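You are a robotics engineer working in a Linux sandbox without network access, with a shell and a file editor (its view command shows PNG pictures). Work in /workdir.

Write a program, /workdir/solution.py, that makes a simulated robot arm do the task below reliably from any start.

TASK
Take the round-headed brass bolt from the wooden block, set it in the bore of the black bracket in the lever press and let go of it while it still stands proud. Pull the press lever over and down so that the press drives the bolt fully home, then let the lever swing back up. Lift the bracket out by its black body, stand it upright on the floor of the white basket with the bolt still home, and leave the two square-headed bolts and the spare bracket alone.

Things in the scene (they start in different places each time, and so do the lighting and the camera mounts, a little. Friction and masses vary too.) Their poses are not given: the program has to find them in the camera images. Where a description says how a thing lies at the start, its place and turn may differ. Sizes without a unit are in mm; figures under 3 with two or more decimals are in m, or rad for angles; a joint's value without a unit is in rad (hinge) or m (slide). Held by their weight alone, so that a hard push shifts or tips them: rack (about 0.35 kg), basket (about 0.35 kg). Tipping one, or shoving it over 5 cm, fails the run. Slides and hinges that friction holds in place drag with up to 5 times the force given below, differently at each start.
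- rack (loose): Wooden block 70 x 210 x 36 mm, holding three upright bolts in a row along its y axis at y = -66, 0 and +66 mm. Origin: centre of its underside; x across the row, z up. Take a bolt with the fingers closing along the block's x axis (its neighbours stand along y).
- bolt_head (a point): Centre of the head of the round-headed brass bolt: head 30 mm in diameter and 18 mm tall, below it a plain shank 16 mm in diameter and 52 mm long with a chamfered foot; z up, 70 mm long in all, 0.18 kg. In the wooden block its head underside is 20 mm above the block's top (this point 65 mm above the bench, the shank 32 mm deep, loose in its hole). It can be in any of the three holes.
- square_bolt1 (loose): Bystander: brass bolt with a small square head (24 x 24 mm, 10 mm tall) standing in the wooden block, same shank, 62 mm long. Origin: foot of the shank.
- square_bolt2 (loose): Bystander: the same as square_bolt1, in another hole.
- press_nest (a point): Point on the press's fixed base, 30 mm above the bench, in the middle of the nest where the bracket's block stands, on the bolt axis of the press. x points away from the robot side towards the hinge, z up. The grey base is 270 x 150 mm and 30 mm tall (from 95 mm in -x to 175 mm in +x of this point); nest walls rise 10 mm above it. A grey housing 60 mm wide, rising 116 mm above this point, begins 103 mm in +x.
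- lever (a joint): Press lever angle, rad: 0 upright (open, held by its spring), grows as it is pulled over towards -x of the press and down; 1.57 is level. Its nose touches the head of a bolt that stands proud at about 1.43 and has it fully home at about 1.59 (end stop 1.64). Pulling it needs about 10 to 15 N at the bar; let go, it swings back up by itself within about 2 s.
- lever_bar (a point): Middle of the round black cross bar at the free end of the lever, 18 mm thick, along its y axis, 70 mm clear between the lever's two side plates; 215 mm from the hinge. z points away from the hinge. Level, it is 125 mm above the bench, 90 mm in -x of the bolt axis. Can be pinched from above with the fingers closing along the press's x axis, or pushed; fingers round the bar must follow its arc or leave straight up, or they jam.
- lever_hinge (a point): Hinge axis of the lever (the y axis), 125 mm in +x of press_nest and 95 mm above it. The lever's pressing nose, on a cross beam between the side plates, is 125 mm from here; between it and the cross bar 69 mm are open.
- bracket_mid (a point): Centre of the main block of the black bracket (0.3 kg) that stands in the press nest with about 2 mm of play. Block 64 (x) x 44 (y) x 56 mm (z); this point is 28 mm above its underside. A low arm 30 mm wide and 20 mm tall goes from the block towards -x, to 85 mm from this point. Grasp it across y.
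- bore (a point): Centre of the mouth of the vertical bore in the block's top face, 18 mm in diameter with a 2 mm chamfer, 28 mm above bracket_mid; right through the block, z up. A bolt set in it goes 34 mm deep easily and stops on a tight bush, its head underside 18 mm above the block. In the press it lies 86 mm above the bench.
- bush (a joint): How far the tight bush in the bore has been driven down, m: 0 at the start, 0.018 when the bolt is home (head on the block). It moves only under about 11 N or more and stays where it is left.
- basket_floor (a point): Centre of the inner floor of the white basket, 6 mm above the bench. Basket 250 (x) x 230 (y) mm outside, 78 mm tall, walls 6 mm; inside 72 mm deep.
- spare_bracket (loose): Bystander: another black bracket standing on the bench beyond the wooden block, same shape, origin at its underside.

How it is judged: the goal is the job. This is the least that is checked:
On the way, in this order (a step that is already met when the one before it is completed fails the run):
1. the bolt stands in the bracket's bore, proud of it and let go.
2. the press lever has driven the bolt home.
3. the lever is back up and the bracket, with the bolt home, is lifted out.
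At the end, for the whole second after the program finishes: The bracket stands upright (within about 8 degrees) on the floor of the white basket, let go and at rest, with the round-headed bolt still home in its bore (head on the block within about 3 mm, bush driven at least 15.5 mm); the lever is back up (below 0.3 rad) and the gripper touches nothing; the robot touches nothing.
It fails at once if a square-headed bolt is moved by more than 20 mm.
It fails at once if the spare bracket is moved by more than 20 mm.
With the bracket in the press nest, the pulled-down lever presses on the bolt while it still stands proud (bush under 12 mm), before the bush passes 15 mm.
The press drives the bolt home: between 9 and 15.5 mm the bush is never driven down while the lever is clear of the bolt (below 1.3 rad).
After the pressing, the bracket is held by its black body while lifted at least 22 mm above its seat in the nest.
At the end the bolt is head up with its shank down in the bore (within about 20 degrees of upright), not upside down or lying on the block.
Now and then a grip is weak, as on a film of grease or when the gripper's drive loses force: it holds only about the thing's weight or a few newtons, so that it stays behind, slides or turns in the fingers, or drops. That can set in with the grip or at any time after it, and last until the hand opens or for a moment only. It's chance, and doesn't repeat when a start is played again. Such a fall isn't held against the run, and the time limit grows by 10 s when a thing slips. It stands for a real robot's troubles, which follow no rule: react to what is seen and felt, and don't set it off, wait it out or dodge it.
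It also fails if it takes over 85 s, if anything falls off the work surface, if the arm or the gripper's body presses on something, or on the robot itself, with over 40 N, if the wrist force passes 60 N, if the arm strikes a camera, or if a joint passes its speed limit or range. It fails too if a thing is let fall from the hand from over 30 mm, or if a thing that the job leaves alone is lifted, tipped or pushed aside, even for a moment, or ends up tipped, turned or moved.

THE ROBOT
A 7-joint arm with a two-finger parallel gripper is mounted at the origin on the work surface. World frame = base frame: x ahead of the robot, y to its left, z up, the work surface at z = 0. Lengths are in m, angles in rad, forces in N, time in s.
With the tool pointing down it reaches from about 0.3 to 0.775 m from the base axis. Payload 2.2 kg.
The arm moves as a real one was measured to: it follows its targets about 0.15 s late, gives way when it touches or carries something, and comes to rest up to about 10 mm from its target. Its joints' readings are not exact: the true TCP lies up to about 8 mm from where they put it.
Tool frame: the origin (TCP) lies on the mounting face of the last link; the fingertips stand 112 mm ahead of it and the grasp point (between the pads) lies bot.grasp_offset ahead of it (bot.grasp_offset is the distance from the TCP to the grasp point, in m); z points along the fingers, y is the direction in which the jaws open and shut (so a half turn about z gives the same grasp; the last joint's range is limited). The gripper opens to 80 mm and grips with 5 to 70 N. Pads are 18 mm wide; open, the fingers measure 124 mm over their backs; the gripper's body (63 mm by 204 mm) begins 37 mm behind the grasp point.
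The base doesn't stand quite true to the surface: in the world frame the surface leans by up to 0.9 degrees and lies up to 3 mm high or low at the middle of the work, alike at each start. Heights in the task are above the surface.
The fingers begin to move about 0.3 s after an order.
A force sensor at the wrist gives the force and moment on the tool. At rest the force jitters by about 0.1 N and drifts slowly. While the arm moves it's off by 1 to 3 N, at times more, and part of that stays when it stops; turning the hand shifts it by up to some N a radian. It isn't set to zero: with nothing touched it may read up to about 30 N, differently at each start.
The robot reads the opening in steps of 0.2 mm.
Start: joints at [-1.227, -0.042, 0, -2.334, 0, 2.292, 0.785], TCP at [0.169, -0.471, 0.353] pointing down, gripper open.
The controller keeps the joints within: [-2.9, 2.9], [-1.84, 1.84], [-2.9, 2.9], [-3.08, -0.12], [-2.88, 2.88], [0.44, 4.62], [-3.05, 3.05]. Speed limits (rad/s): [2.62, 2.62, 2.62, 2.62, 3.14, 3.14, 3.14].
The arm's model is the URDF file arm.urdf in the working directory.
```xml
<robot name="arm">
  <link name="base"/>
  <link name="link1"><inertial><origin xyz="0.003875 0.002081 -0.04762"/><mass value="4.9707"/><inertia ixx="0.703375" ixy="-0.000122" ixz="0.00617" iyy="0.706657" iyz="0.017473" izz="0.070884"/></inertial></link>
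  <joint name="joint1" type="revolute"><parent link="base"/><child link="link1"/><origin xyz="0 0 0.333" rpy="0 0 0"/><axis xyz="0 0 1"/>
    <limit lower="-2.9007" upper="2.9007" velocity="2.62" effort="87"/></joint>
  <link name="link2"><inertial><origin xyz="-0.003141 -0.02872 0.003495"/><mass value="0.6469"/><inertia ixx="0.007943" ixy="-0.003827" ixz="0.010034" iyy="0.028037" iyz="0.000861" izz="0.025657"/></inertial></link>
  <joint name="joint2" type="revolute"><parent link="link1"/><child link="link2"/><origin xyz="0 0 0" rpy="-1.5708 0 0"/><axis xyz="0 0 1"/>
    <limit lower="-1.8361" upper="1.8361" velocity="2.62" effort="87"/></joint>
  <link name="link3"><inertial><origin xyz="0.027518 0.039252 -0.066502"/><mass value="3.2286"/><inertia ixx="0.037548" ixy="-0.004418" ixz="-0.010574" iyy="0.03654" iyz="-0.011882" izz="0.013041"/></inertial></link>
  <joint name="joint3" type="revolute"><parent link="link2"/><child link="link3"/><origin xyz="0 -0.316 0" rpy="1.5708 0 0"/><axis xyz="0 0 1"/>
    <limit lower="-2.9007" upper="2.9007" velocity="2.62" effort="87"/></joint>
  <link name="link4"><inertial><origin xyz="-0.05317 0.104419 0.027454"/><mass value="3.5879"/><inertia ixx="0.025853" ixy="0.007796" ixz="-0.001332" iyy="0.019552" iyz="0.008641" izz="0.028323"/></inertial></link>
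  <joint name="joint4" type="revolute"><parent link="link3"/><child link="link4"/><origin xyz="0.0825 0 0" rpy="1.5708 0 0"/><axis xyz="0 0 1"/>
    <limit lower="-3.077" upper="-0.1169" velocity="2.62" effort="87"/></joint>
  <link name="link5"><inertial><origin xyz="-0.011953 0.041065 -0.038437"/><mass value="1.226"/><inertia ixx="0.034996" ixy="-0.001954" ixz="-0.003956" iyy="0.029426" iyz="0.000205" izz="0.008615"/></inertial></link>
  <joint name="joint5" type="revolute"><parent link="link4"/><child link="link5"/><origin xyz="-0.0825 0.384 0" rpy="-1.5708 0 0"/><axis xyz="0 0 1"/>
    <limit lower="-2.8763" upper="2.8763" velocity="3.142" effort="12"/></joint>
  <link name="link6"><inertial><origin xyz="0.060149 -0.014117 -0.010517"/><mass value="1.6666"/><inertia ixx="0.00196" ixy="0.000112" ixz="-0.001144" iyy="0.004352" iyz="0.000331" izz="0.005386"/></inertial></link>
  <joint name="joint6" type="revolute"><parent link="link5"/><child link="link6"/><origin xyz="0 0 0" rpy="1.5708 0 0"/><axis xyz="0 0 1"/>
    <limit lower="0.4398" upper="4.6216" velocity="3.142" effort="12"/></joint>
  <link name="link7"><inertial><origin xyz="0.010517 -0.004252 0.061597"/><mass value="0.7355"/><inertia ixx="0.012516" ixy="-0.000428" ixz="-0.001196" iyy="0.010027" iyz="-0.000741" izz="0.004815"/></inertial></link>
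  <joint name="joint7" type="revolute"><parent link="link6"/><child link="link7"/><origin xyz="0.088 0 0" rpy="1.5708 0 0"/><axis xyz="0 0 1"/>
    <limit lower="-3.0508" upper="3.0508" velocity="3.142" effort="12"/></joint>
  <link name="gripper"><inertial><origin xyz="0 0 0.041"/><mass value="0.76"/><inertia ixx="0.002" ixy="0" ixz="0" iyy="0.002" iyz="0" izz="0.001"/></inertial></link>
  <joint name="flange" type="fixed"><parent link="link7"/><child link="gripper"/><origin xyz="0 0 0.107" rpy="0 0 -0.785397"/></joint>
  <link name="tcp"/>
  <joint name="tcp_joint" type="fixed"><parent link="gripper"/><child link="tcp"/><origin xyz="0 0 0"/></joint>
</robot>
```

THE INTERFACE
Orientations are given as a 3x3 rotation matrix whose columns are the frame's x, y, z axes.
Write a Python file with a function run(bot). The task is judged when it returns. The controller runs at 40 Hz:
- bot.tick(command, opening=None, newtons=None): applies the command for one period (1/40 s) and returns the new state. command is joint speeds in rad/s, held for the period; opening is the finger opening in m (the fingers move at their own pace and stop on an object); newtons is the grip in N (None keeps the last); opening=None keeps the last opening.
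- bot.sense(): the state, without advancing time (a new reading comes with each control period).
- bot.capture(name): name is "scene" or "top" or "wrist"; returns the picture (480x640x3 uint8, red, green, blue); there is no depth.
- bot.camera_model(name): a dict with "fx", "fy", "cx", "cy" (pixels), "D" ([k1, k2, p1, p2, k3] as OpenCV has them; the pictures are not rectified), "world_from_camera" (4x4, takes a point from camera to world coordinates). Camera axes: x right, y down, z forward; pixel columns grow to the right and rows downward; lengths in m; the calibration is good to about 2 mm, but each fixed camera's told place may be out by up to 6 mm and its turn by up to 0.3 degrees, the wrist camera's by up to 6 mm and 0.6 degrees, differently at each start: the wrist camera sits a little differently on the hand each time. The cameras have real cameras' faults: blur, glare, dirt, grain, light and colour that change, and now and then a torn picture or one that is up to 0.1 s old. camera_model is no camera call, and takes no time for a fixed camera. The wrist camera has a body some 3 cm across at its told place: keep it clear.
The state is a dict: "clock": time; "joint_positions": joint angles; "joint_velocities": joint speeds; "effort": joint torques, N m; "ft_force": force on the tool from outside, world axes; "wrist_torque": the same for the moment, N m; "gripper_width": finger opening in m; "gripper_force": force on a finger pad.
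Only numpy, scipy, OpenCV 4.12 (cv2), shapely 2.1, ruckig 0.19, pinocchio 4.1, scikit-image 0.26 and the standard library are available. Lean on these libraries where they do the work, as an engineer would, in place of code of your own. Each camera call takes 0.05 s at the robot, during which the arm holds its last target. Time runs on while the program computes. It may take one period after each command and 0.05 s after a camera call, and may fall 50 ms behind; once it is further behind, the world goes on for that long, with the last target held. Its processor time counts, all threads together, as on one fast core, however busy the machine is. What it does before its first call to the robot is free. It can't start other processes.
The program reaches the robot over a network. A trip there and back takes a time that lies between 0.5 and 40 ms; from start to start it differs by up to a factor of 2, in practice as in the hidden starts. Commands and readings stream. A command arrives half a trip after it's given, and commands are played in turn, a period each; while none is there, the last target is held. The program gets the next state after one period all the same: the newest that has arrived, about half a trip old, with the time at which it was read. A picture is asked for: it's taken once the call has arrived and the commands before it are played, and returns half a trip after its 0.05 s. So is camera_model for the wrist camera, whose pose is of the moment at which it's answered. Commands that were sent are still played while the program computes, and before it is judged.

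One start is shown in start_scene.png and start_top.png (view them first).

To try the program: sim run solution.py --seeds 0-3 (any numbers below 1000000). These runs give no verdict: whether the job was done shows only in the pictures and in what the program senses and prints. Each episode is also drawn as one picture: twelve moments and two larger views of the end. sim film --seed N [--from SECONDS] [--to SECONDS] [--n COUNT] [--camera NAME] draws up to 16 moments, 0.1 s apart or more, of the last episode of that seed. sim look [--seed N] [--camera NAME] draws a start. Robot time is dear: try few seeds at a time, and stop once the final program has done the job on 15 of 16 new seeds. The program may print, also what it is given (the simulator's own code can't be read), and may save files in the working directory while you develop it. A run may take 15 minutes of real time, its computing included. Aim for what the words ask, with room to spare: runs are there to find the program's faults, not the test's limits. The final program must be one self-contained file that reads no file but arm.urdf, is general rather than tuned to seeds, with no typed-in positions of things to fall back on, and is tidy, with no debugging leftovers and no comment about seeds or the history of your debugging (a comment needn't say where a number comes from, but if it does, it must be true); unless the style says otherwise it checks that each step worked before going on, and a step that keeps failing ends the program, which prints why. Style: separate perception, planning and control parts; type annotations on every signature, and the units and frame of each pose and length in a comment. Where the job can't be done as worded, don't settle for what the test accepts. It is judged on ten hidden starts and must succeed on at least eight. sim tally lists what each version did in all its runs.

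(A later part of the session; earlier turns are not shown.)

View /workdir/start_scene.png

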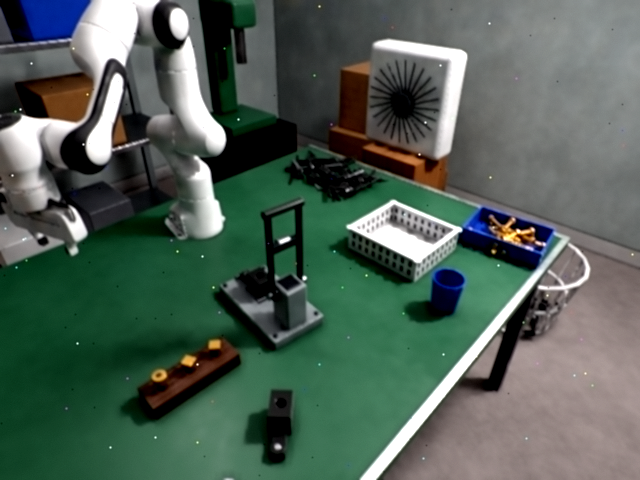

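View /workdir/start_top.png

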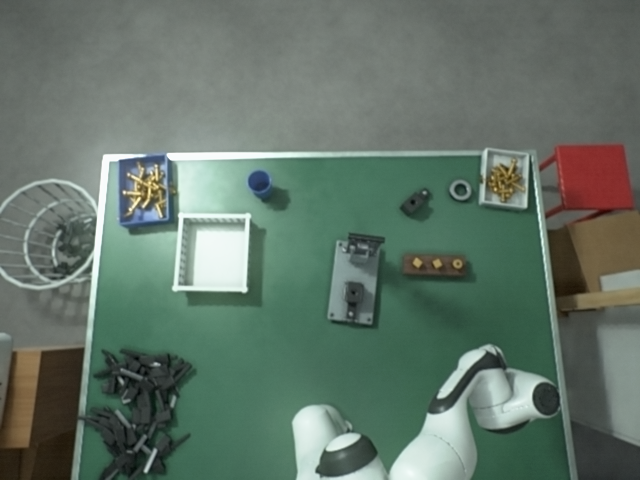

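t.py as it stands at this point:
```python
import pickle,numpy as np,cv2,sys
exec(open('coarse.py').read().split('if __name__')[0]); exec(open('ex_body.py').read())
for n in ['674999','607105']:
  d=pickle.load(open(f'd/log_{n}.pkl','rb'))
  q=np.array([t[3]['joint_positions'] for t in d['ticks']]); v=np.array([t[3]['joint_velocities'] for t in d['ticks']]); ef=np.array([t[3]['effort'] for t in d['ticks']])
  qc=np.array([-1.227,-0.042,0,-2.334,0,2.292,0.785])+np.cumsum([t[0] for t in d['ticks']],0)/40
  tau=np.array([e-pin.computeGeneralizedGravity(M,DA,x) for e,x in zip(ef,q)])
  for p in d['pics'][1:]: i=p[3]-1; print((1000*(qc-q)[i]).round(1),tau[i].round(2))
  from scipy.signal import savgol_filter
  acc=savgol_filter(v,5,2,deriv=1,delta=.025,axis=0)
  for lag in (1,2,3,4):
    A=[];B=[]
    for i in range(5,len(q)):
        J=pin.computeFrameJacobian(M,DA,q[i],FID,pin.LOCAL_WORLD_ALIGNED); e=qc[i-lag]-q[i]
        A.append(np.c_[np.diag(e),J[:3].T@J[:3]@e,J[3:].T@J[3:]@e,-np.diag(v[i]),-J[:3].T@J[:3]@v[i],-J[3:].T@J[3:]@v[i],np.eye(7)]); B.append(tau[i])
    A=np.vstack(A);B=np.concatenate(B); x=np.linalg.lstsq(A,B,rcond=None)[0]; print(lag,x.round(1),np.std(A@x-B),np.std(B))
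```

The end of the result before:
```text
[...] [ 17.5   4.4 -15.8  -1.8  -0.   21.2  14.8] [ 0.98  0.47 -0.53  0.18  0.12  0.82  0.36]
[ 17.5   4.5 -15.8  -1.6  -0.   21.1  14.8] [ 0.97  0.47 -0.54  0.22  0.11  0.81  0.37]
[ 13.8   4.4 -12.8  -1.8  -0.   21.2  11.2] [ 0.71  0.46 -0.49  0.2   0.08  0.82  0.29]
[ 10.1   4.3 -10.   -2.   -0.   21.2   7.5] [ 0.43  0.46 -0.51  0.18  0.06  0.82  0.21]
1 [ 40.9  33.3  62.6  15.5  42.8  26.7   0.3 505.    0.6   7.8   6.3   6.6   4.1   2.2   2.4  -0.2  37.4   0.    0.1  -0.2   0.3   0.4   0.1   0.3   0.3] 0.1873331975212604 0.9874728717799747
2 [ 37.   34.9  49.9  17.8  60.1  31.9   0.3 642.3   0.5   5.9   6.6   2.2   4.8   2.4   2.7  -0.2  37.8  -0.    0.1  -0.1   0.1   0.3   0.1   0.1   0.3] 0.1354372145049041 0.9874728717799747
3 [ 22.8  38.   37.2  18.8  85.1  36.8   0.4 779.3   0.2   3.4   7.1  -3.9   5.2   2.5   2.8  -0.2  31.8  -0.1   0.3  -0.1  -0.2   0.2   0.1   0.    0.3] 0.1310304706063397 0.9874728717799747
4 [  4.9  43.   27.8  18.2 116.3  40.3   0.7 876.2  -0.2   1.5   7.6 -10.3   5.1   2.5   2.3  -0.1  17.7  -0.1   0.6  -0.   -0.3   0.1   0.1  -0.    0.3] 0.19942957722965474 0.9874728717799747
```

```bash
cd /workdir; mkdir -p src; cat > src/0_head.py <<'E'
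"""Set a bolt in a bracket, drive it home with a lever press and put the bracket in a basket.

Units are m, rad, N and s. A pose is a 4x4 matrix that takes points from the thing's own frame to
the frame named with it. "World" is the robot's base frame as the joint readings give it. "Hand" is
the tool frame moved to the grasp point: z along the fingers, y along the jaws, x towards the
wrist camera.

Parts: geometry, perception (pictures to poses), planning (poses to hand paths), control (hand
paths to joint commands), and the job, which calls on them step by step and checks each step.
"""
from __future__ import annotations

import itertools
from collections import deque
from dataclasses import dataclass, replace
from typing import Any, Callable, Iterable, Sequence

import cv2
import numpy as np
import pinocchio as pin
import ruckig
import shapely
from scipy.ndimage import map_coordinates
from scipy.spatial.transform import Rotation

Array = np.ndarray


class Failure(Exception):
    """A step could not be done; the message says why."""


# ======================================================================================
# Geometry
# ======================================================================================

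UP = np.array([0.0, 0.0, 1.0])


def pose_at(x: float = 0.0, y: float = 0.0, z: float = 0.0,
            yaw: float = 0.0, pitch: float = 0.0, roll: float = 0.0) -> Array:
    """Pose with its origin at (x, y, z), m, turned about z, the new y and the new x, rad."""
    pose = np.eye(4)
    pose[:3, :3] = pin.rpy.rpyToMatrix(float(roll), float(pitch), float(yaw))
    pose[:3, 3] = x, y, z
    return pose


def hand_at(point: Sequence[float], yaw: float, lean: float = 0.0) -> Array:
    """Hand pose pointing down at `point` (m), its camera side facing `yaw` (rad).

    A positive `lean` (rad) tips the hand's body towards its camera side.
    """
    return pose_at(*point, yaw, lean, np.pi)


def apply(pose: Array, points: Any) -> Array:
    """Points (..., 3), m, taken from the pose's own frame to its parent frame."""
    return np.asarray(points) @ pose[:3, :3].T + pose[:3, 3]


def shifted(pose: Array, offset: Array) -> Array:
    """The pose moved by `offset` (m, parent frame)."""
    result = pose.copy()
    result[:3, 3] += offset
    return result


def yaw_of(pose: Array) -> float:
    """Heading of the pose's x axis in its parent frame, rad."""
    return float(np.arctan2(pose[1, 0], pose[0, 0]))


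def wrapped(angle: float) -> float:
    """The same angle within -pi..pi, rad."""
    return (angle + np.pi) % (2 * np.pi) - np.pi


def blend(start: Array, end: Array, share: float) -> Array:
    """The pose `share` (0..1) of the straight way between two poses in one frame."""
    pose = np.eye(4)
    pose[:3, :3] = start[:3, :3] @ pin.exp3(share * pin.log3(start[:3, :3].T @ end[:3, :3]))
    pose[:3, 3] = start[:3, 3] + share * (end[:3, 3] - start[:3, 3])
    return pose


E
cat > src/3_control.py <<'E'
# ======================================================================================
# Control
# ======================================================================================

PERIOD = 1 / 40  # s
SPEED_LIMITS = np.array([2.62, 2.62, 2.62, 2.62, 3.14, 3.14, 3.14])  # rad/s

# The arm follows its target like a damped spring in joint space plus one at the TCP, against dry
# friction. The figures are rounded from a fit to its torque readings.
JOINT_STIFFNESS = np.diag([40.0, 30, 50, 25, 35, 25, 10])  # N m/rad
JOINT_DAMPING = np.diag([4.0, 6, 5, 5, 3, 2, 1])  # N m s/rad
TCP_STIFFNESS = np.diag([750.0, 750, 750, 15, 15, 15])  # N/m, N m/rad
TCP_DAMPING = np.diag([37.0, 37, 37, 2, 2, 2])  # N s/m, N m s/rad
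JOINT_FRICTION = np.array([1.0, 1.0, 0.8, 0.65, 0.4, 0.35, 0.35])  # N m
READING_DELAY = 3  # periods from a command to the first reading that shows it
GIVE_STIFFNESS = 1000.0  # N/m, along a direction in which the hand is told to give way


class Kinematics:
    """The arm's model, with poses those of the hand in the world."""

    def __init__(self, grasp_offset: float) -> None:
        self.model = pin.buildModelFromUrdf("arm.urdf")
        self.tcp = self.model.getFrameId("tcp")
        flange = self.model.frames[self.tcp]
        placement = flange.placement * pin.SE3(pose_at(z=grasp_offset))
        self.hand = self.model.addFrame(
            pin.Frame("hand", flange.parentJoint, self.tcp, placement, pin.FrameType.OP_FRAME))
        self.data = self.model.createData()
        self.lower = self.model.lowerPositionLimit + 0.08  # rad
        self.upper = self.model.upperPositionLimit - 0.08  # rad

    def pose(self, joints: Array) -> Array:
        """World pose of the hand."""
        pin.framesForwardKinematics(self.model, self.data, joints)
        return self.data.oMf[self.hand].homogeneous.copy()

    def jacobian(self, joints: Array, frame: int) -> Array:
        """Speed (m/s) and spin (rad/s) of a frame in world axes, per joint speed."""
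        return pin.computeFrameJacobian(self.model, self.data, joints, frame, pin.LOCAL_WORLD_ALIGNED)

    def solve(self, goal: Array, seed: Array, steps: int = 3) -> Array:
        """Joint angles near `seed` that bring the hand towards the world pose `goal`."""
        joints = seed.copy()
        for _ in range(steps):
            pose = self.pose(joints)
            error = np.r_[goal[:3, 3] - pose[:3, 3], pin.log3(goal[:3, :3] @ pose[:3, :3].T)]
            jacobian = self.jacobian(joints, self.hand)
            jacobian[:, 2] = 0.0  # joint 3 stays put, which keeps the elbow up
            change = jacobian.T @ np.linalg.solve(jacobian @ jacobian.T + 1e-4 * np.eye(6), error)
            joints = np.clip(joints + change / max(1.0, np.abs(change).max() / 0.3), self.lower, self.upper)
        return joints

    def posture(self, goal: Array) -> Array | None:
        """Elbow-up joint angles for the world pose `goal`, or None if it is out of reach."""
        bearing = np.arctan2(goal[1, 3], goal[0, 3])
        seed = np.array([bearing, 0.2, 0.0, -2.1, 0.0, 2.3, wrapped(np.pi / 4 + bearing - yaw_of(goal))])
        joints = self.solve(goal, seed, steps=25)
        return joints if np.abs(self.pose(joints) - goal)[:3].max() < 0.01 else None


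def timed(distance: Array, speed: Array, acceleration: Array) -> Iterable[Array]:
    """Jerk-limited rest-to-rest move from zero to `distance`, one position a period."""
    order = ruckig.InputParameter(len(distance))
    order.target_position = list(distance)
    order.max_velocity = list(speed)
    order.max_acceleration = list(acceleration)
    order.max_jerk = list(6 * acceleration)
    order.synchronization = ruckig.Synchronization.Phase
    course = ruckig.Trajectory(len(distance))
    ruckig.Ruckig(len(distance)).calculate(order, course)
    for moment in np.arange(PERIOD, course.duration + PERIOD, PERIOD):
        yield np.array(course.at_time(min(moment, course.duration))[0])


class Arm:
    """Makes the soft, sticky arm follow a reference closely, and works the gripper."""

    def __init__(self, bot: Any) -> None:
        self.bot = bot
        self.kinematics = Kinematics(bot.grasp_offset)
        self.state = bot.sense()
        self.target = self.joints.copy()  # rad, the sum of the commands given
        self.references = deque([self.joints.copy()] * (READING_DELAY + 1), READING_DELAY + 1)
        self.reference_speed = np.zeros(7)  # rad/s
        self.friction_share = np.zeros(7)  # -1..1, of the friction that is being made up for
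        self.trim = np.zeros(7)  # N m, the integral term
        self.give = np.zeros(3)  # m, world: how far the hand has given way
        self.load = 0.0  # N, weight of what is carried
        self.opening, self.grip = 0.08, 20.0  # m, N
        self.forces = deque([np.array(self.state["ft_force"])], 4)  # N, world

    @property
    def joints(self) -> Array:
        """Measured joint angles, rad."""
        return np.asarray(self.state["joint_positions"])

    @property
    def pose(self) -> Array:
        """Measured world pose of the hand."""
        return self.kinematics.pose(self.joints)

    @property
    def reference_pose(self) -> Array:
        """World pose at which the hand is meant to be."""
        return self.kinematics.pose(self.references[-1])

    @property
    def force(self) -> Array:
        """Smoothed wrist force, N, world axes, with the sensor's offset still in it."""
        return np.mean(self.forces, axis=0)

    @property
    def width(self) -> float:
        """Measured finger opening, m."""
        return float(self.state["gripper_width"])

    def step(self, reference: Array, soft: Array | None = None) -> None:
        """Follow the joint angles `reference` for one period.

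        Along the world unit vector `soft` the hand acts as a plain spring; in all other
        directions its error is integrated away.
        """
        model = self.kinematics
        speed = (reference - self.references[-1]) / PERIOD
        acceleration = (speed - self.reference_speed) / PERIOD
        self.reference_speed = speed
        self.references.append(reference)
        at_tcp = model.jacobian(self.joints, model.tcp)
        at_hand = model.jacobian(self.joints, model.hand)
        stiffness = JOINT_STIFFNESS + at_tcp.T @ TCP_STIFFNESS @ at_tcp
        damping = JOINT_DAMPING + at_tcp.T @ TCP_DAMPING @ at_tcp
        to_joints = np.linalg.pinv(at_hand, 1e-2)[:, :3]

        error = self.references[0] - self.joints
        give = np.zeros(3) if soft is None else soft * (soft @ at_hand[:3] @ error)
        error = error - to_joints @ give
        self.give += 0.4 * (give - self.give)
        calm = 1 / (1 + (np.abs(speed).max() / 0.5) ** 2)  # errors mean little at speed
        self.friction_share = np.clip(
            self.friction_share + PERIOD * (speed / 0.0005 + 4.0 * np.clip(error / 0.003, -1, 1)), -1, 1)
        self.trim = np.clip(self.trim + PERIOD * 2.5 * calm * stiffness @ error,
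                            -5 * JOINT_FRICTION, 5 * JOINT_FRICTION)

        torque = (pin.crba(model.model, model.data, reference) @ acceleration + damping @ speed
                  + JOINT_FRICTION * self.friction_share + self.trim
                  + at_hand[:3].T @ (GIVE_STIFFNESS * self.give + self.load * UP))
        target = reference - to_joints @ self.give + np.linalg.solve(stiffness, torque)
        target = np.clip(target, model.lower - 0.04, model.upper + 0.04)
        command = np.clip((target - self.target) / PERIOD, -0.85 * SPEED_LIMITS, 0.85 * SPEED_LIMITS)
        self.target = self.target + command * PERIOD
        self.state = self.bot.tick(command, self.opening, self.grip)
        self.forces.append(np.array(self.state["ft_force"]))

    def hold(self, seconds: float, soft: Array | None = None) -> None:
        """Stay at the reference."""
        for _ in range(round(seconds / PERIOD)):
            self.step(self.references[-1], soft)

    def settle(self, within: float = 0.001, seconds: float = 1.2) -> None:
        """Wait, `seconds` at most, until the hand rests `within` (m) of the reference."""
        recent: deque[Array] = deque(maxlen=5)
        for _ in range(round(seconds / PERIOD)):
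            self.step(self.references[-1])
            recent.append(self.pose[:3, 3])
            if (len(recent) == recent.maxlen and np.ptp(recent, axis=0).max() < 0.0004
                    and np.linalg.norm(recent[-1] - self.reference_pose[:3, 3]) < within):
                return

    def swing_to(self, goal: Array, pace: float = 1.0) -> None:
        """Move in joint space to the world pose `goal`."""
        start, end = self.references[-1], self.kinematics.posture(goal)
        if end is None:
            raise Failure(f"the point {goal[:3, 3].round(3)} is out of reach")
        limits = pace * np.array([1.0, 1.0, 1.0, 1.0, 1.5, 1.5, 2.2])  # rad/s
        for change in timed(end - start, limits, 2.2 * limits):
            self.step(start + change)

    def follow(self, path: Callable[[float], Array], length: float, speed: float,
               soft: Callable[[float], Array] | None = None,
               stop: Callable[[], bool] | None = None) -> bool:
        """Follow world poses path(0..1), `length` m long, at `speed` m/s. True if `stop` ended it."""
        length = max(length, 1e-4)
        for done in timed(np.array([length]), np.array([speed]), np.array([min(1.0, 6 * speed)])):
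            share = float(done[0]) / length
            self.step(self.kinematics.solve(path(share), self.references[-1]), soft(share) if soft else None)
            if stop and stop():
                self.reference_speed = np.zeros(7)
                return True
        return False

    def move_to(self, goal: Array, speed: float = 0.3, soft: Array | None = None,
                stop: Callable[[], bool] | None = None) -> bool:
        """Move straight to the world pose `goal` at `speed` m/s. True if `stop` ended it."""
        start = self.reference_pose
        turn = np.linalg.norm(pin.log3(start[:3, :3].T @ goal[:3, :3]))
        length = max(np.linalg.norm(goal[:3, 3] - start[:3, 3]), 0.25 * turn)
        return self.follow(lambda share: blend(start, goal, share), length, speed,
                           None if soft is None else lambda share: soft, stop)


E
cat > fake.py <<'E'
import numpy as np, pinocchio as pin, sys
exec(open('src/0_head.py').read()); exec(open('src/3_control.py').read())
np.set_printoptions(precision=2,suppress=True,linewidth=170)
class Fake:
    grasp_offset=0.1034
    def __init__(s,delay=2,fs=1):
        s.k=Kinematics(.1034); s.q=np.array([-1.227,-0.042,0,-2.334,0,2.292,0.785]); s.t=s.q.copy(); s.v=np.zeros(7); s.buf=[s.t.copy()]*(delay*5); s.f=JOINT_FRICTION*fs; s.l=np.zeros(7); s.c=0; s.log=[]
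    def sense(s): return dict(joint_positions=s.q.copy(),ft_force=np.zeros(3),gripper_width=.08,clock=s.c)
    def tick(s,c,o=None,n=None):
        J=s.k.jacobian(s.q,s.k.tcp); K=JOINT_STIFFNESS+J.T@TCP_STIFFNESS@J; D=JOINT_DAMPING+J.T@TCP_DAMPING@J
        M=pin.crba(s.k.model,s.k.data,s.q)+0.1*np.eye(7); h=.005; A=np.linalg.inv(M+h*D)
        for i in range(5):
            s.t=s.t+c*h; s.buf.append(s.t); t=s.buf.pop(0)
            v=A@(M@s.v+h*(K@(t-s.q)-np.array([0,-.5,0,.8,0,.7,0])))+A@s.l*h
            for _ in range(6):
                for j in range(7):
                    n=np.clip(s.l[j]-v[j]/A[j,j]/h,-s.f[j],s.f[j]); v+=A[:,j]*(n-s.l[j])*h; s.l[j]=n
            s.v=v; s.q=s.q+v*h
        s.c+=.025; s.log.append(s.k.pose(s.q)); return s.sense()
for delay,fs in ((2,1),(3,1.2),(2,.8)):
    b=Fake(delay,fs); a=Arm(b); print(delay,fs)
    def rep(n,w=.001):
        t=b.c; a.settle(w); E=a.pose;R=a.reference_pose; print(n,round(t,2),round(b.c-t,2),(E-R)[:3,3]*1000,np.degrees(pin.log3(E[:3,:3]@R[:3,:3].T)))
    a.swing_to(hand_at([.5,-.3,.2],-1.5)); rep('swing')
    a.move_to(hand_at([.5,-.36,.12],-1.5)); rep('line')
    a.move_to(hand_at([.502,-.361,.12],-1.5),.1); rep('small')
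    n=len(b.log);a.move_to(hand_at([.502,-.361,.06],-1.5),.08,soft=UP); rep('down'); print(np.abs(np.array(b.log)[n:,:2,3]-[.502,-.361]).max(0)*1000)
    n=len(b.log);a.move_to(hand_at([.502,-.361,.16],-1.5),.15); rep('up'); print(np.abs(np.array(b.log)[n:,:2,3]-[.502,-.361]).max(0)*1000)
    a.swing_to(hand_at([.5,0,.2],3.1)); rep('swing')
    n=len(b.log);a.hold(3); print(np.ptp(np.array(b.log)[n:,:3,3],axis=0)*1000)
E
python fake.py
```

```text
2 1
swing 1.32 0.12 [-0.76 -0.51 -0.01] [ 0.11  0.2  -0.73]
line 2.27 1.2 [-0.6   0.61 -0.04] [ 0.05  0.03 -0.14]
small 3.75 0.12 [ 0.71 -0.33 -0.46] [0.02 0.05 0.08]
down 4.98 0.13 [ 0.09 -0.92 -0.08] [-0.12 -0.13 -0.1 ]
[0.77 0.98]
up 6.1 0.13 [-0.46  0.58  0.57] [0.13 0.14 0.  ]
[0.93 0.93]
swing 8.68 0.28 [ 0.6  -0.51 -0.5 ] [-0.   -0.16 -0.  ]
[1.15 0.69 0.91]
3 1.2
swing 1.32 1.2 [-0.36 -0.55  0.16] [-0.02 -0.04  0.43]
line 3.35 1.2 [-0.81  1.8   1.55] [0.08 0.09 0.11]
small 4.83 0.4 [ 0.9   0.11 -0.42] [-0.05 -0.09  0.02]
down 6.33 0.6 [ 0.69 -0.57 -0.2 ] [-0.09 -0.09 -0.03]
[1.13 0.74]
up 7.93 1.2 [ 1.29 -0.92 -1.26] [-0.1  -0.15 -0.03]
[1.74 1.05]
swing 11.58 0.2 [-0.5  -0.16  0.72] [0.   0.04 1.48]
[0.91 1.03 1.35]
2 0.8
swing 1.32 0.12 [-0.45 -0.85 -0.25] [ 0.1   0.19 -0.76]
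line 2.27 1.2 [-0.28 -0.84 -0.61] [ 0.1  -0.06  0.07]
small 3.75 0.38 [0.24 0.11 0.14] [-0.01  0.24 -0.24]
down 5.23 1.2 [0.16 1.14 0.43] [-0.19  0.1  -0.18]
[1.41 1.14]
up 7.43 0.4 [0.5  0.71 0.43] [-0.05  0.16 -0.19]
[1.9  1.11]
swing 10.28 0.63 [-0.03  0.33  0.93] [-0.    0.24 -0.64]
[0.65 1.06 2.07]
```

```bash
cd /workdir; cat > tune.py <<'E'
import itertools,multiprocessing as mp
src=open('fake.py').read().split('for delay,fs')[0]
def ev(p):
    k2,e0,ki,dz,dl=p
    ctl=open('src/3_control.py').read().replace('4.0 * np.clip(error / 0.003, -1, 1)',f'{k2} * np.clip(error / {e0}, -1, 1)').replace('PERIOD * 2.5 *',f'PERIOD * {ki} *').replace('speed / 0.0005',f'speed / {dl}').replace("        calm =",f"        error = error - np.clip(error,-{dz},{dz})\n        calm =")
    g={'__name__':'__main__','ctl':ctl}; exec(src.replace("exec(open('src/3_control.py').read())","exec(ctl)"),g); np=g['np']; hand_at=g['hand_at']
    E=[];D=[];V=[]
    for delay,fs in ((2,1),(3,1.15),(2,.85)):
        b=g['Fake'](delay,fs); a=g['Arm'](b)
        def rep():
            a.hold(.5); E.append(np.linalg.norm((a.pose-a.reference_pose)[:3,3])); V.append(np.linalg.norm((b.log[-1]-b.log[-5])[:3,3]))
        def ln(p,v,**k):
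            n=len(b.log); a.move_to(hand_at(p,g['yaw_of'](a.reference_pose)),v,**k); D.append(np.abs(np.array(b.log)[n:,:2,3]-p[:2]).max()); rep()
        a.swing_to(hand_at([.5,-.3,.2],-1.5)); rep()
        a.move_to(hand_at([.5,-.36,.12],-1.5)); rep()
        a.move_to(hand_at([.502,-.361,.12],-1.5),.1); rep()
        ln([.502,-.361,.06],.08,soft=g['UP']); ln([.502,-.361,.16],.15)
        a.swing_to(hand_at([.5,0,.2],3.1)); rep()
        a.move_to(hand_at([.505,0.004,.17],3.1),.1); rep()
        a.move_to(hand_at([.504,0.002,.17],3.1),.1); rep()
        ln([.504,.002,.11],.04,soft=g['UP'])
    return p,np.round(np.array([np.mean(E),np.max(E),np.mean(D),np.max(D),np.mean(V)])*1000,2)
with mp.Pool(4) as P: R=P.map(ev,list(itertools.product([0,2,4],[.004],[1,2,3],[0,.0005],[.0005,.002])))
for r in sorted(R,key=lambda r:r[1][0]+r[1][2]): print(*r)
E
OMP_NUM_THREADS=1 python tune.py
```

```text
(4, 0.004, 1, 0, 0.0005) [1.03 2.49 1.22 1.68 0.33]
(4, 0.004, 1, 0, 0.002) [0.99 2.48 1.3  1.93 0.42]
(4, 0.004, 1, 0.0005, 0.0005) [1.1  2.43 1.22 1.8  0.29]
(4, 0.004, 2, 0.0005, 0.002) [1.05 2.83 1.3  2.01 0.63]
(4, 0.004, 2, 0, 0.002) [1.01 2.58 1.39 2.12 0.73]
(4, 0.004, 1, 0.0005, 0.002) [1.04 2.42 1.37 1.9  0.37]
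(4, 0.004, 2, 0, 0.0005) [1.05 2.7  1.36 2.1  0.68]
(4, 0.004, 3, 0.0005, 0.002) [1.09 1.99 1.41 2.7  0.9 ]
(4, 0.004, 2, 0.0005, 0.0005) [1.19 2.94 1.32 1.9  0.56]
(4, 0.004, 3, 0.0005, 0.0005) [1.1  2.1  1.41 2.82 0.96]
(4, 0.004, 3, 0, 0.0005) [1.   1.83 1.58 3.06 1.09]
(4, 0.004, 3, 0, 0.002) [1.03 2.01 1.57 2.79 1.  ]
(2, 0.004, 1, 0, 0.0005) [1.32 3.12 1.52 2.27 0.06]
(2, 0.004, 1, 0, 0.002) [1.32 2.99 1.63 2.12 0.09]
(2, 0.004, 1, 0.0005, 0.0005) [1.38 3.09 1.57 2.12 0.04]
(2, 0.004, 1, 0.0005, 0.002) [1.4  3.   1.71 2.04 0.07]
(2, 0.004, 2, 0, 0.002) [1.46 3.9  1.72 2.26 0.24]
(0, 0.004, 1, 0, 0.0005) [1.5  3.26 1.72 2.82 0.04]
(2, 0.004, 2, 0.0005, 0.002) [1.56 4.   1.73 2.27 0.21]
(2, 0.004, 3, 0.0005, 0.002) [1.46 3.22 1.83 2.33 0.44]
(2, 0.004, 2, 0.0005, 0.0005) [1.61 4.   1.71 2.95 0.19]
(0, 0.004, 1, 0.0005, 0.0005) [1.52 3.19 1.83 2.65 0.03]
(2, 0.004, 2, 0, 0.0005) [1.6  4.32 1.76 2.95 0.24]
(2, 0.004, 3, 0, 0.002) [1.48 3.15 1.89 2.89 0.48]
(2, 0.004, 3, 0.0005, 0.0005) [1.55 3.3  1.86 3.29 0.51]
(2, 0.004, 3, 0, 0.0005) [1.52 3.78 1.99 3.86 0.54]
(0, 0.004, 3, 0.0005, 0.002) [1.51 4.31 2.06 3.86 0.38]
(0, 0.004, 3, 0, 0.002) [1.49 4.05 2.1  3.72 0.38]
(0, 0.004, 2, 0, 0.0005) [1.72 4.61 1.89 3.44 0.13]
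(0, 0.004, 2, 0, 0.002) [1.61 3.97 2.04 3.71 0.24]
(0, 0.004, 1, 0, 0.002) [1.74 2.86 1.92 2.33 0.08]
(0, 0.004, 2, 0.0005, 0.0005) [1.78 4.33 1.89 3.25 0.13]
(0, 0.004, 1, 0.0005, 0.002) [1.75 2.92 1.93 2.49 0.06]
(0, 0.004, 2, 0.0005, 0.002) [1.79 4.12 2.04 3.55 0.23]
(0, 0.004, 3, 0.0005, 0.0005) [1.87 6.08 2.03 4.69 0.35]
(0, 0.004, 3, 0, 0.0005) [1.9  6.44 2.15 5.05 0.37]
```

```bash
cd /workdir; sed -i 's/error \/ 0.003/error \/ 0.004/; s/PERIOD \* 2.5 \* calm/PERIOD * 1.3 * calm/' src/3_control.py
cat > src/1a_engine.py <<'E'
# ======================================================================================
# Perception
# ======================================================================================

SAMPLES = 5  # points on each short piece of a modelled edge
# Red, green, blue to brightness and two colour axes; colour counts for more, as shadows lack it.
COLOUR_AXES = np.array([[0.33, 0.33, 0.33], [0.9, -0.9, 0.0], [0.4, 0.4, -0.8]], np.float32)


@dataclass(frozen=True)
class View:
    """One picture and the camera that took it."""

    image: Array  # rows x columns x (red, green, blue), float32, 0..255
    model: dict[str, Any]  # intrinsics, as the robot tells them
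    camera: Array  # pose of the camera in the frame in which things are sought

    def project(self, points: Array) -> Array:
        """Pixels (..., 2) of points (..., 3), m."""
        local = (points - self.camera[:3, 3]) @ self.camera[:3, :3]
        flat = local[..., :2] / np.maximum(local[..., 2:], 1e-3)
        k1, k2, _, _, k3 = self.model["D"]
        square = np.sum(flat**2, axis=-1, keepdims=True)
        flat = flat * (1 + square * (k1 + square * (k2 + square * k3)))
        return flat * [self.model["fx"], self.model["fy"]] + [self.model["cx"], self.model["cy"]]

    def sample(self, pixels: Array) -> Array:
        """Colours (..., 3) at pixels (..., 2)."""
        grid = pixels.reshape(-1, pixels.shape[-2], 2).astype(np.float32)
        colours = cv2.remap(self.image, grid, None, cv2.INTER_CUBIC, borderMode=cv2.BORDER_REPLICATE)
        return colours.reshape(*pixels.shape[:-1], 3)

    def unhidden(self, pieces: Array, solids: Iterable[Array], margin: float = 3.0) -> Array:
        """Which edge pieces are in the picture and `margin` pixels clear of the convex `solids`."""
        pixels = self.project(pieces)
        free = np.all((pixels > 4) & (pixels < np.array(self.image.shape[1::-1]) - 5), axis=-1)
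        for solid in solids:
            cover = shapely.MultiPoint(self.project(solid.reshape(-1, 3))).convex_hull.buffer(margin)
            free &= ~shapely.contains_xy(cover, pixels[..., 0], pixels[..., 1])
        return free.all(axis=1)


@dataclass(frozen=True)
class Fit:
    """A pose found by matching edges."""

    pose: Array
    support: float  # 0..1, how much of the outline lies on clear edges of the picture


def line(start: Sequence[float], end: Sequence[float], count: int) -> Array:
    """A straight edge as `count` pieces: (count, SAMPLES, 3), m."""
    return np.linspace(start, end, count * SAMPLES).reshape(count, SAMPLES, 3)


def circle(radius: float, z: float, count: int = 16) -> Array:
    """A round edge about the z axis as `count` pieces, m."""
    angle = np.linspace(0, 2 * np.pi, count * SAMPLES, endpoint=False).reshape(count, SAMPLES)
    return np.stack([radius * np.cos(angle), radius * np.sin(angle), np.full_like(angle, z)], axis=-1)


def rectangle(x0: float, x1: float, half_y: float, z: float, piece: float) -> Array:
    """The edges of a level rectangle in pieces about `piece` long, less its corners, m."""
    trim = 0.15 * piece
    along, across = round((x1 - x0) / piece), round(2 * half_y / piece)
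    return np.concatenate(
        [line((x0 + trim, y, z), (x1 - trim, y, z), along) for y in (-half_y, half_y)]
        + [line((x, trim - half_y, z), (x, half_y - trim, z), across) for x in (x0, x1)])


def box(xs: Sequence[float], ys: Sequence[float], zs: Sequence[float]) -> Array:
    """Corners (8, 3) of a box between the given bounds, m."""
    return np.array(list(itertools.product(xs, ys, zs)))


def edge_profiles(view: View, pixels: Array, reach: float, pitch: float) -> tuple[Array, Array, Array]:
    """Offsets (pixels), each piece's normal, and its edge contrast at each offset along that normal."""
    tangents = np.gradient(pixels, axis=1)
    normals = tangents[..., ::-1] * [1, -1] / (np.linalg.norm(tangents, axis=-1, keepdims=True) + 1e-9)
    gap = round(1.0 / pitch)
    offsets = pitch * np.arange(-round(reach / pitch) - gap, round(reach / pitch) + gap + 1)
    colours = view.sample(pixels[:, :, None] + normals[:, :, None] * offsets[:, None]).mean(axis=1)
    change = np.linalg.norm((colours[:, 2 * gap:] - colours[:, :-2 * gap]) @ COLOUR_AXES.T, axis=-1)
    return offsets[gap:-gap], normals[:, SAMPLES // 2], change / (colours.mean(axis=(1, 2))[:, None] + 25)


def nudged(pose: Array, change: Array) -> Array:
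    """The pose moved (m) and turned (rad) by the six numbers `change`, in its own frame."""
    return pose @ pose_at(*change[:3], *change[:2:-1])


def fit_edges(view: View, pieces: Array, guess: Array, spread: Sequence[float]) -> Fit:
    """Find the pose near `guess` at which a thing's edge pieces lie on edges of the picture.

    `spread` says how far the guess may be out: along (m) and about (rad) the thing's x, y, z.
    A wide vote among trial poses is followed by a robust least-squares polish.
    """
    if len(pieces) < 6:
        return Fit(guess, 0.0)
    scale = np.asarray(spread)
    rows = np.arange(len(pieces))
    random = np.random.default_rng(0)

    def measure(state: Array, reach: float | None) -> tuple[Array, Array, Array]:
        pixels = view.project(apply(nudged(guess, state * scale), pieces))
        middles = pieces[:, SAMPLES // 2]
        moves = np.stack([view.project(apply(nudged(guess, (state + 0.01 * axis) * scale), middles))
                          - pixels[:, SAMPLES // 2] for axis in np.eye(6)], axis=-1) / 0.01
        if reach is None:
            profile = edge_profiles(view, pixels, min(60.0, np.abs(moves).sum(axis=-1).max() + 3), 1.0)
        else:
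            profile = edge_profiles(view, pixels, reach, 0.25)
        return profile[0], profile[2], np.einsum("pi,pij->pj", profile[1], moves)

    state = np.zeros(6)
    for width in (1.0, 0.25):
        offsets, contrast, slopes = measure(state, None)
        votes = np.tanh(contrast / 0.15).astype(np.float32)
        best = np.zeros((1, 6))
        for size, blur in ((1.0, 1.2), (0.25, 0.8), (0.08, 0.3)):
            trials = best[random.integers(len(best), size=2500)] + width * size * random.uniform(-1, 1, (2500, 6))
            index = np.clip(np.rint(trials @ slopes.T - offsets[0]).astype(int), 0, len(offsets) - 1)
            score = cv2.GaussianBlur(votes, (7, 1), blur)[rows, index].mean(axis=1)
            best = trials[np.argsort(0.01 * np.sum((state + trials) ** 2, axis=1) - score)[:25]]
        state = state + best[0]

    for reach in (2.5, 2.0, 1.5, 1.5):
        offsets, contrast, slopes = measure(state, reach)
        peak = contrast.argmax(axis=1)
        miss = offsets[peak]
        weight = np.tanh(contrast[rows, peak] / 0.1) * (np.abs(miss) < reach) / (1 + (miss / (0.4 * reach)) ** 2)
        state = state + np.linalg.solve(slopes.T @ (weight[:, None] * slopes) + np.eye(6),
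                                        slopes.T @ (weight * miss) - state)
    return Fit(nudged(guess, state * scale), float(weight.mean()))


E
cat > dev.py <<'E'
import pickle,glob,sys,time
for f in sorted(glob.glob('src/[0-3]*.py')): exec(open(f).read())
np.set_printoptions(precision=2,suppress=True,linewidth=170)
cv2.setNumThreads(1)
KIN=Kinematics(.1034)
def load(n):
    d=pickle.load(open(n if '/' in n else f'd/log_{n}.pkl','rb')); m=[x for x in d['models'] if x[0]=='wrist'][0]
    d['model']=m[1]; d['mount']=np.linalg.inv(KIN.pose(m[2]['joint_positions']))@m[1]['world_from_camera']
    d['w']=[p for p in d['pics'] if p[0]=='wrist']; return d
def prep(im): return cv2.GaussianBlur(im.astype(np.float32),(0,0),0.6)
def draw(view,pts,roi=None,S=4,gamma=.6):
    uv=[view.project(p) for p in pts]
    if roi is None:
        a=np.concatenate([u.reshape(-1,2) for u in uv]); lo=np.clip(a.min(0)-15,0,[600,440]).astype(int); hi=np.clip(a.max(0)+15,30,[640,480]).astype(int); roi=(*lo,*hi)
    im=(255*(np.clip(view.image,0,255)/255)**gamma).astype(np.uint8)[roi[1]:roi[3],roi[0]:roi[2],::-1]
    c=cv2.resize(im,None,fx=S,fy=S,interpolation=cv2.INTER_CUBIC)
    for u,col in zip(uv,[(255,0,255),(0,0,255),(255,255,0),(255,0,0)]*9):
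        for p in u: cv2.polylines(c,[(((p[1:-1]-roi[:2]+.5)*S-.5)*16).astype(np.int32)],False,col,1,cv2.LINE_AA,4)
    return c
def tile(ims,n,name='m.png'):
    h=max(i.shape[0] for i in ims);w=max(i.shape[1] for i in ims)
    ims=[cv2.copyMakeBorder(i,0,h-i.shape[0],0,w-i.shape[1],0) for i in ims]
    while len(ims)%n: ims.append(ims[0]*0)
    cv2.imwrite(name,np.vstack([np.hstack(ims[i:i+n]) for i in range(0,len(ims),n)]))
E
cat > t.py <<'E'
exec(open('dev.py').read())
from scipy.optimize import least_squares
# hand-picked corners in the 6x crops: per image, left/right: A tip pad/white, B top pad/white, C back pad/white, D tip outer
obs={(0,.04004):[[(325,131),(205,279),(275,468),(258,133)],[(1592,125),(1645,262),(1604,453),(1655,121)]],
(0,.015015):[[(645,849),(567,995),(622,1180),(588,850)],[(1270,847),(1277,988),(1262,1168),(1332,845)]],
(1,.04004):[[(258,113),(122,256),(198,438),(188,113)],[(1515,109),(1556,248),(1519,434),(1575,105)]],
(1,.015015):[[(575,835),(487,968),(545,1150),(520,835)],[(1186,833),(1186,968),(1168,1148),(1250,829)]]}
d=load('674999')
def res(x):
    r=[]
    for (k,w),o in obs.items():
        v=View(None,d['model'],nudged(d['mount'],x[k*6:k*6+6]))
        ya,yb,yd,zt,hx=x[12:]
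        for s,oo in zip((-1,1),o):
            P=np.array([[hx,s*(w+ya),.0086],[hx,s*(w+yb),zt],[-hx,s*(w+yb),zt],[hx,s*(w+yd),.0086]])
            u=(np.array(oo)-[0,720*(w<.02)]+.5)/6-.5+[120,300]
            r.append((v.project(P)-u).ravel())
        r.append(x[k*6+3:k*6+6]/.01)
    return np.concatenate(r)
s=least_squares(res,np.r_[np.zeros(12),.009,.009,.014,-.009,.009],loss='soft_l1',f_scale=.5); print(s.x*1000,s.fun)
E
python t.py
```

```text
[-2.28 -4.13  5.21 -1.35  3.32  7.35  3.94 -3.16  4.34 -1.51  0.79  3.99  8.75  8.43 13.57 -5.37  8.78] [-0.35  0.31  0.12 -0.47 -0.59 -0.9   0.32  0.06  0.16 -0.27 -0.42  0.49  1.97 -0.25  0.1   0.32 -0.13  0.33  0.74  0.73  0.24  1.75 -0.29 -0.46 -0.05 -0.26  0.15 -0.35
 -0.2  -0.75 -0.03  1.27  1.06 -0.22  0.05 -0.13  0.33  0.74 -0.83 -0.03  0.8  -0.69 -0.27 -0.02  0.46  0.   -0.54 -0.04 -1.17 -0.14  1.49 -0.11 -0.17  0.59 -0.15  0.08
  0.4   0.17 -0.54  1.18  0.44 -0.79  1.12 -1.05 -0.5   0.51 -0.53 -0.66  0.06  2.73  1.09  0.22  0.1  -0.15  0.08  0.4 ]
```

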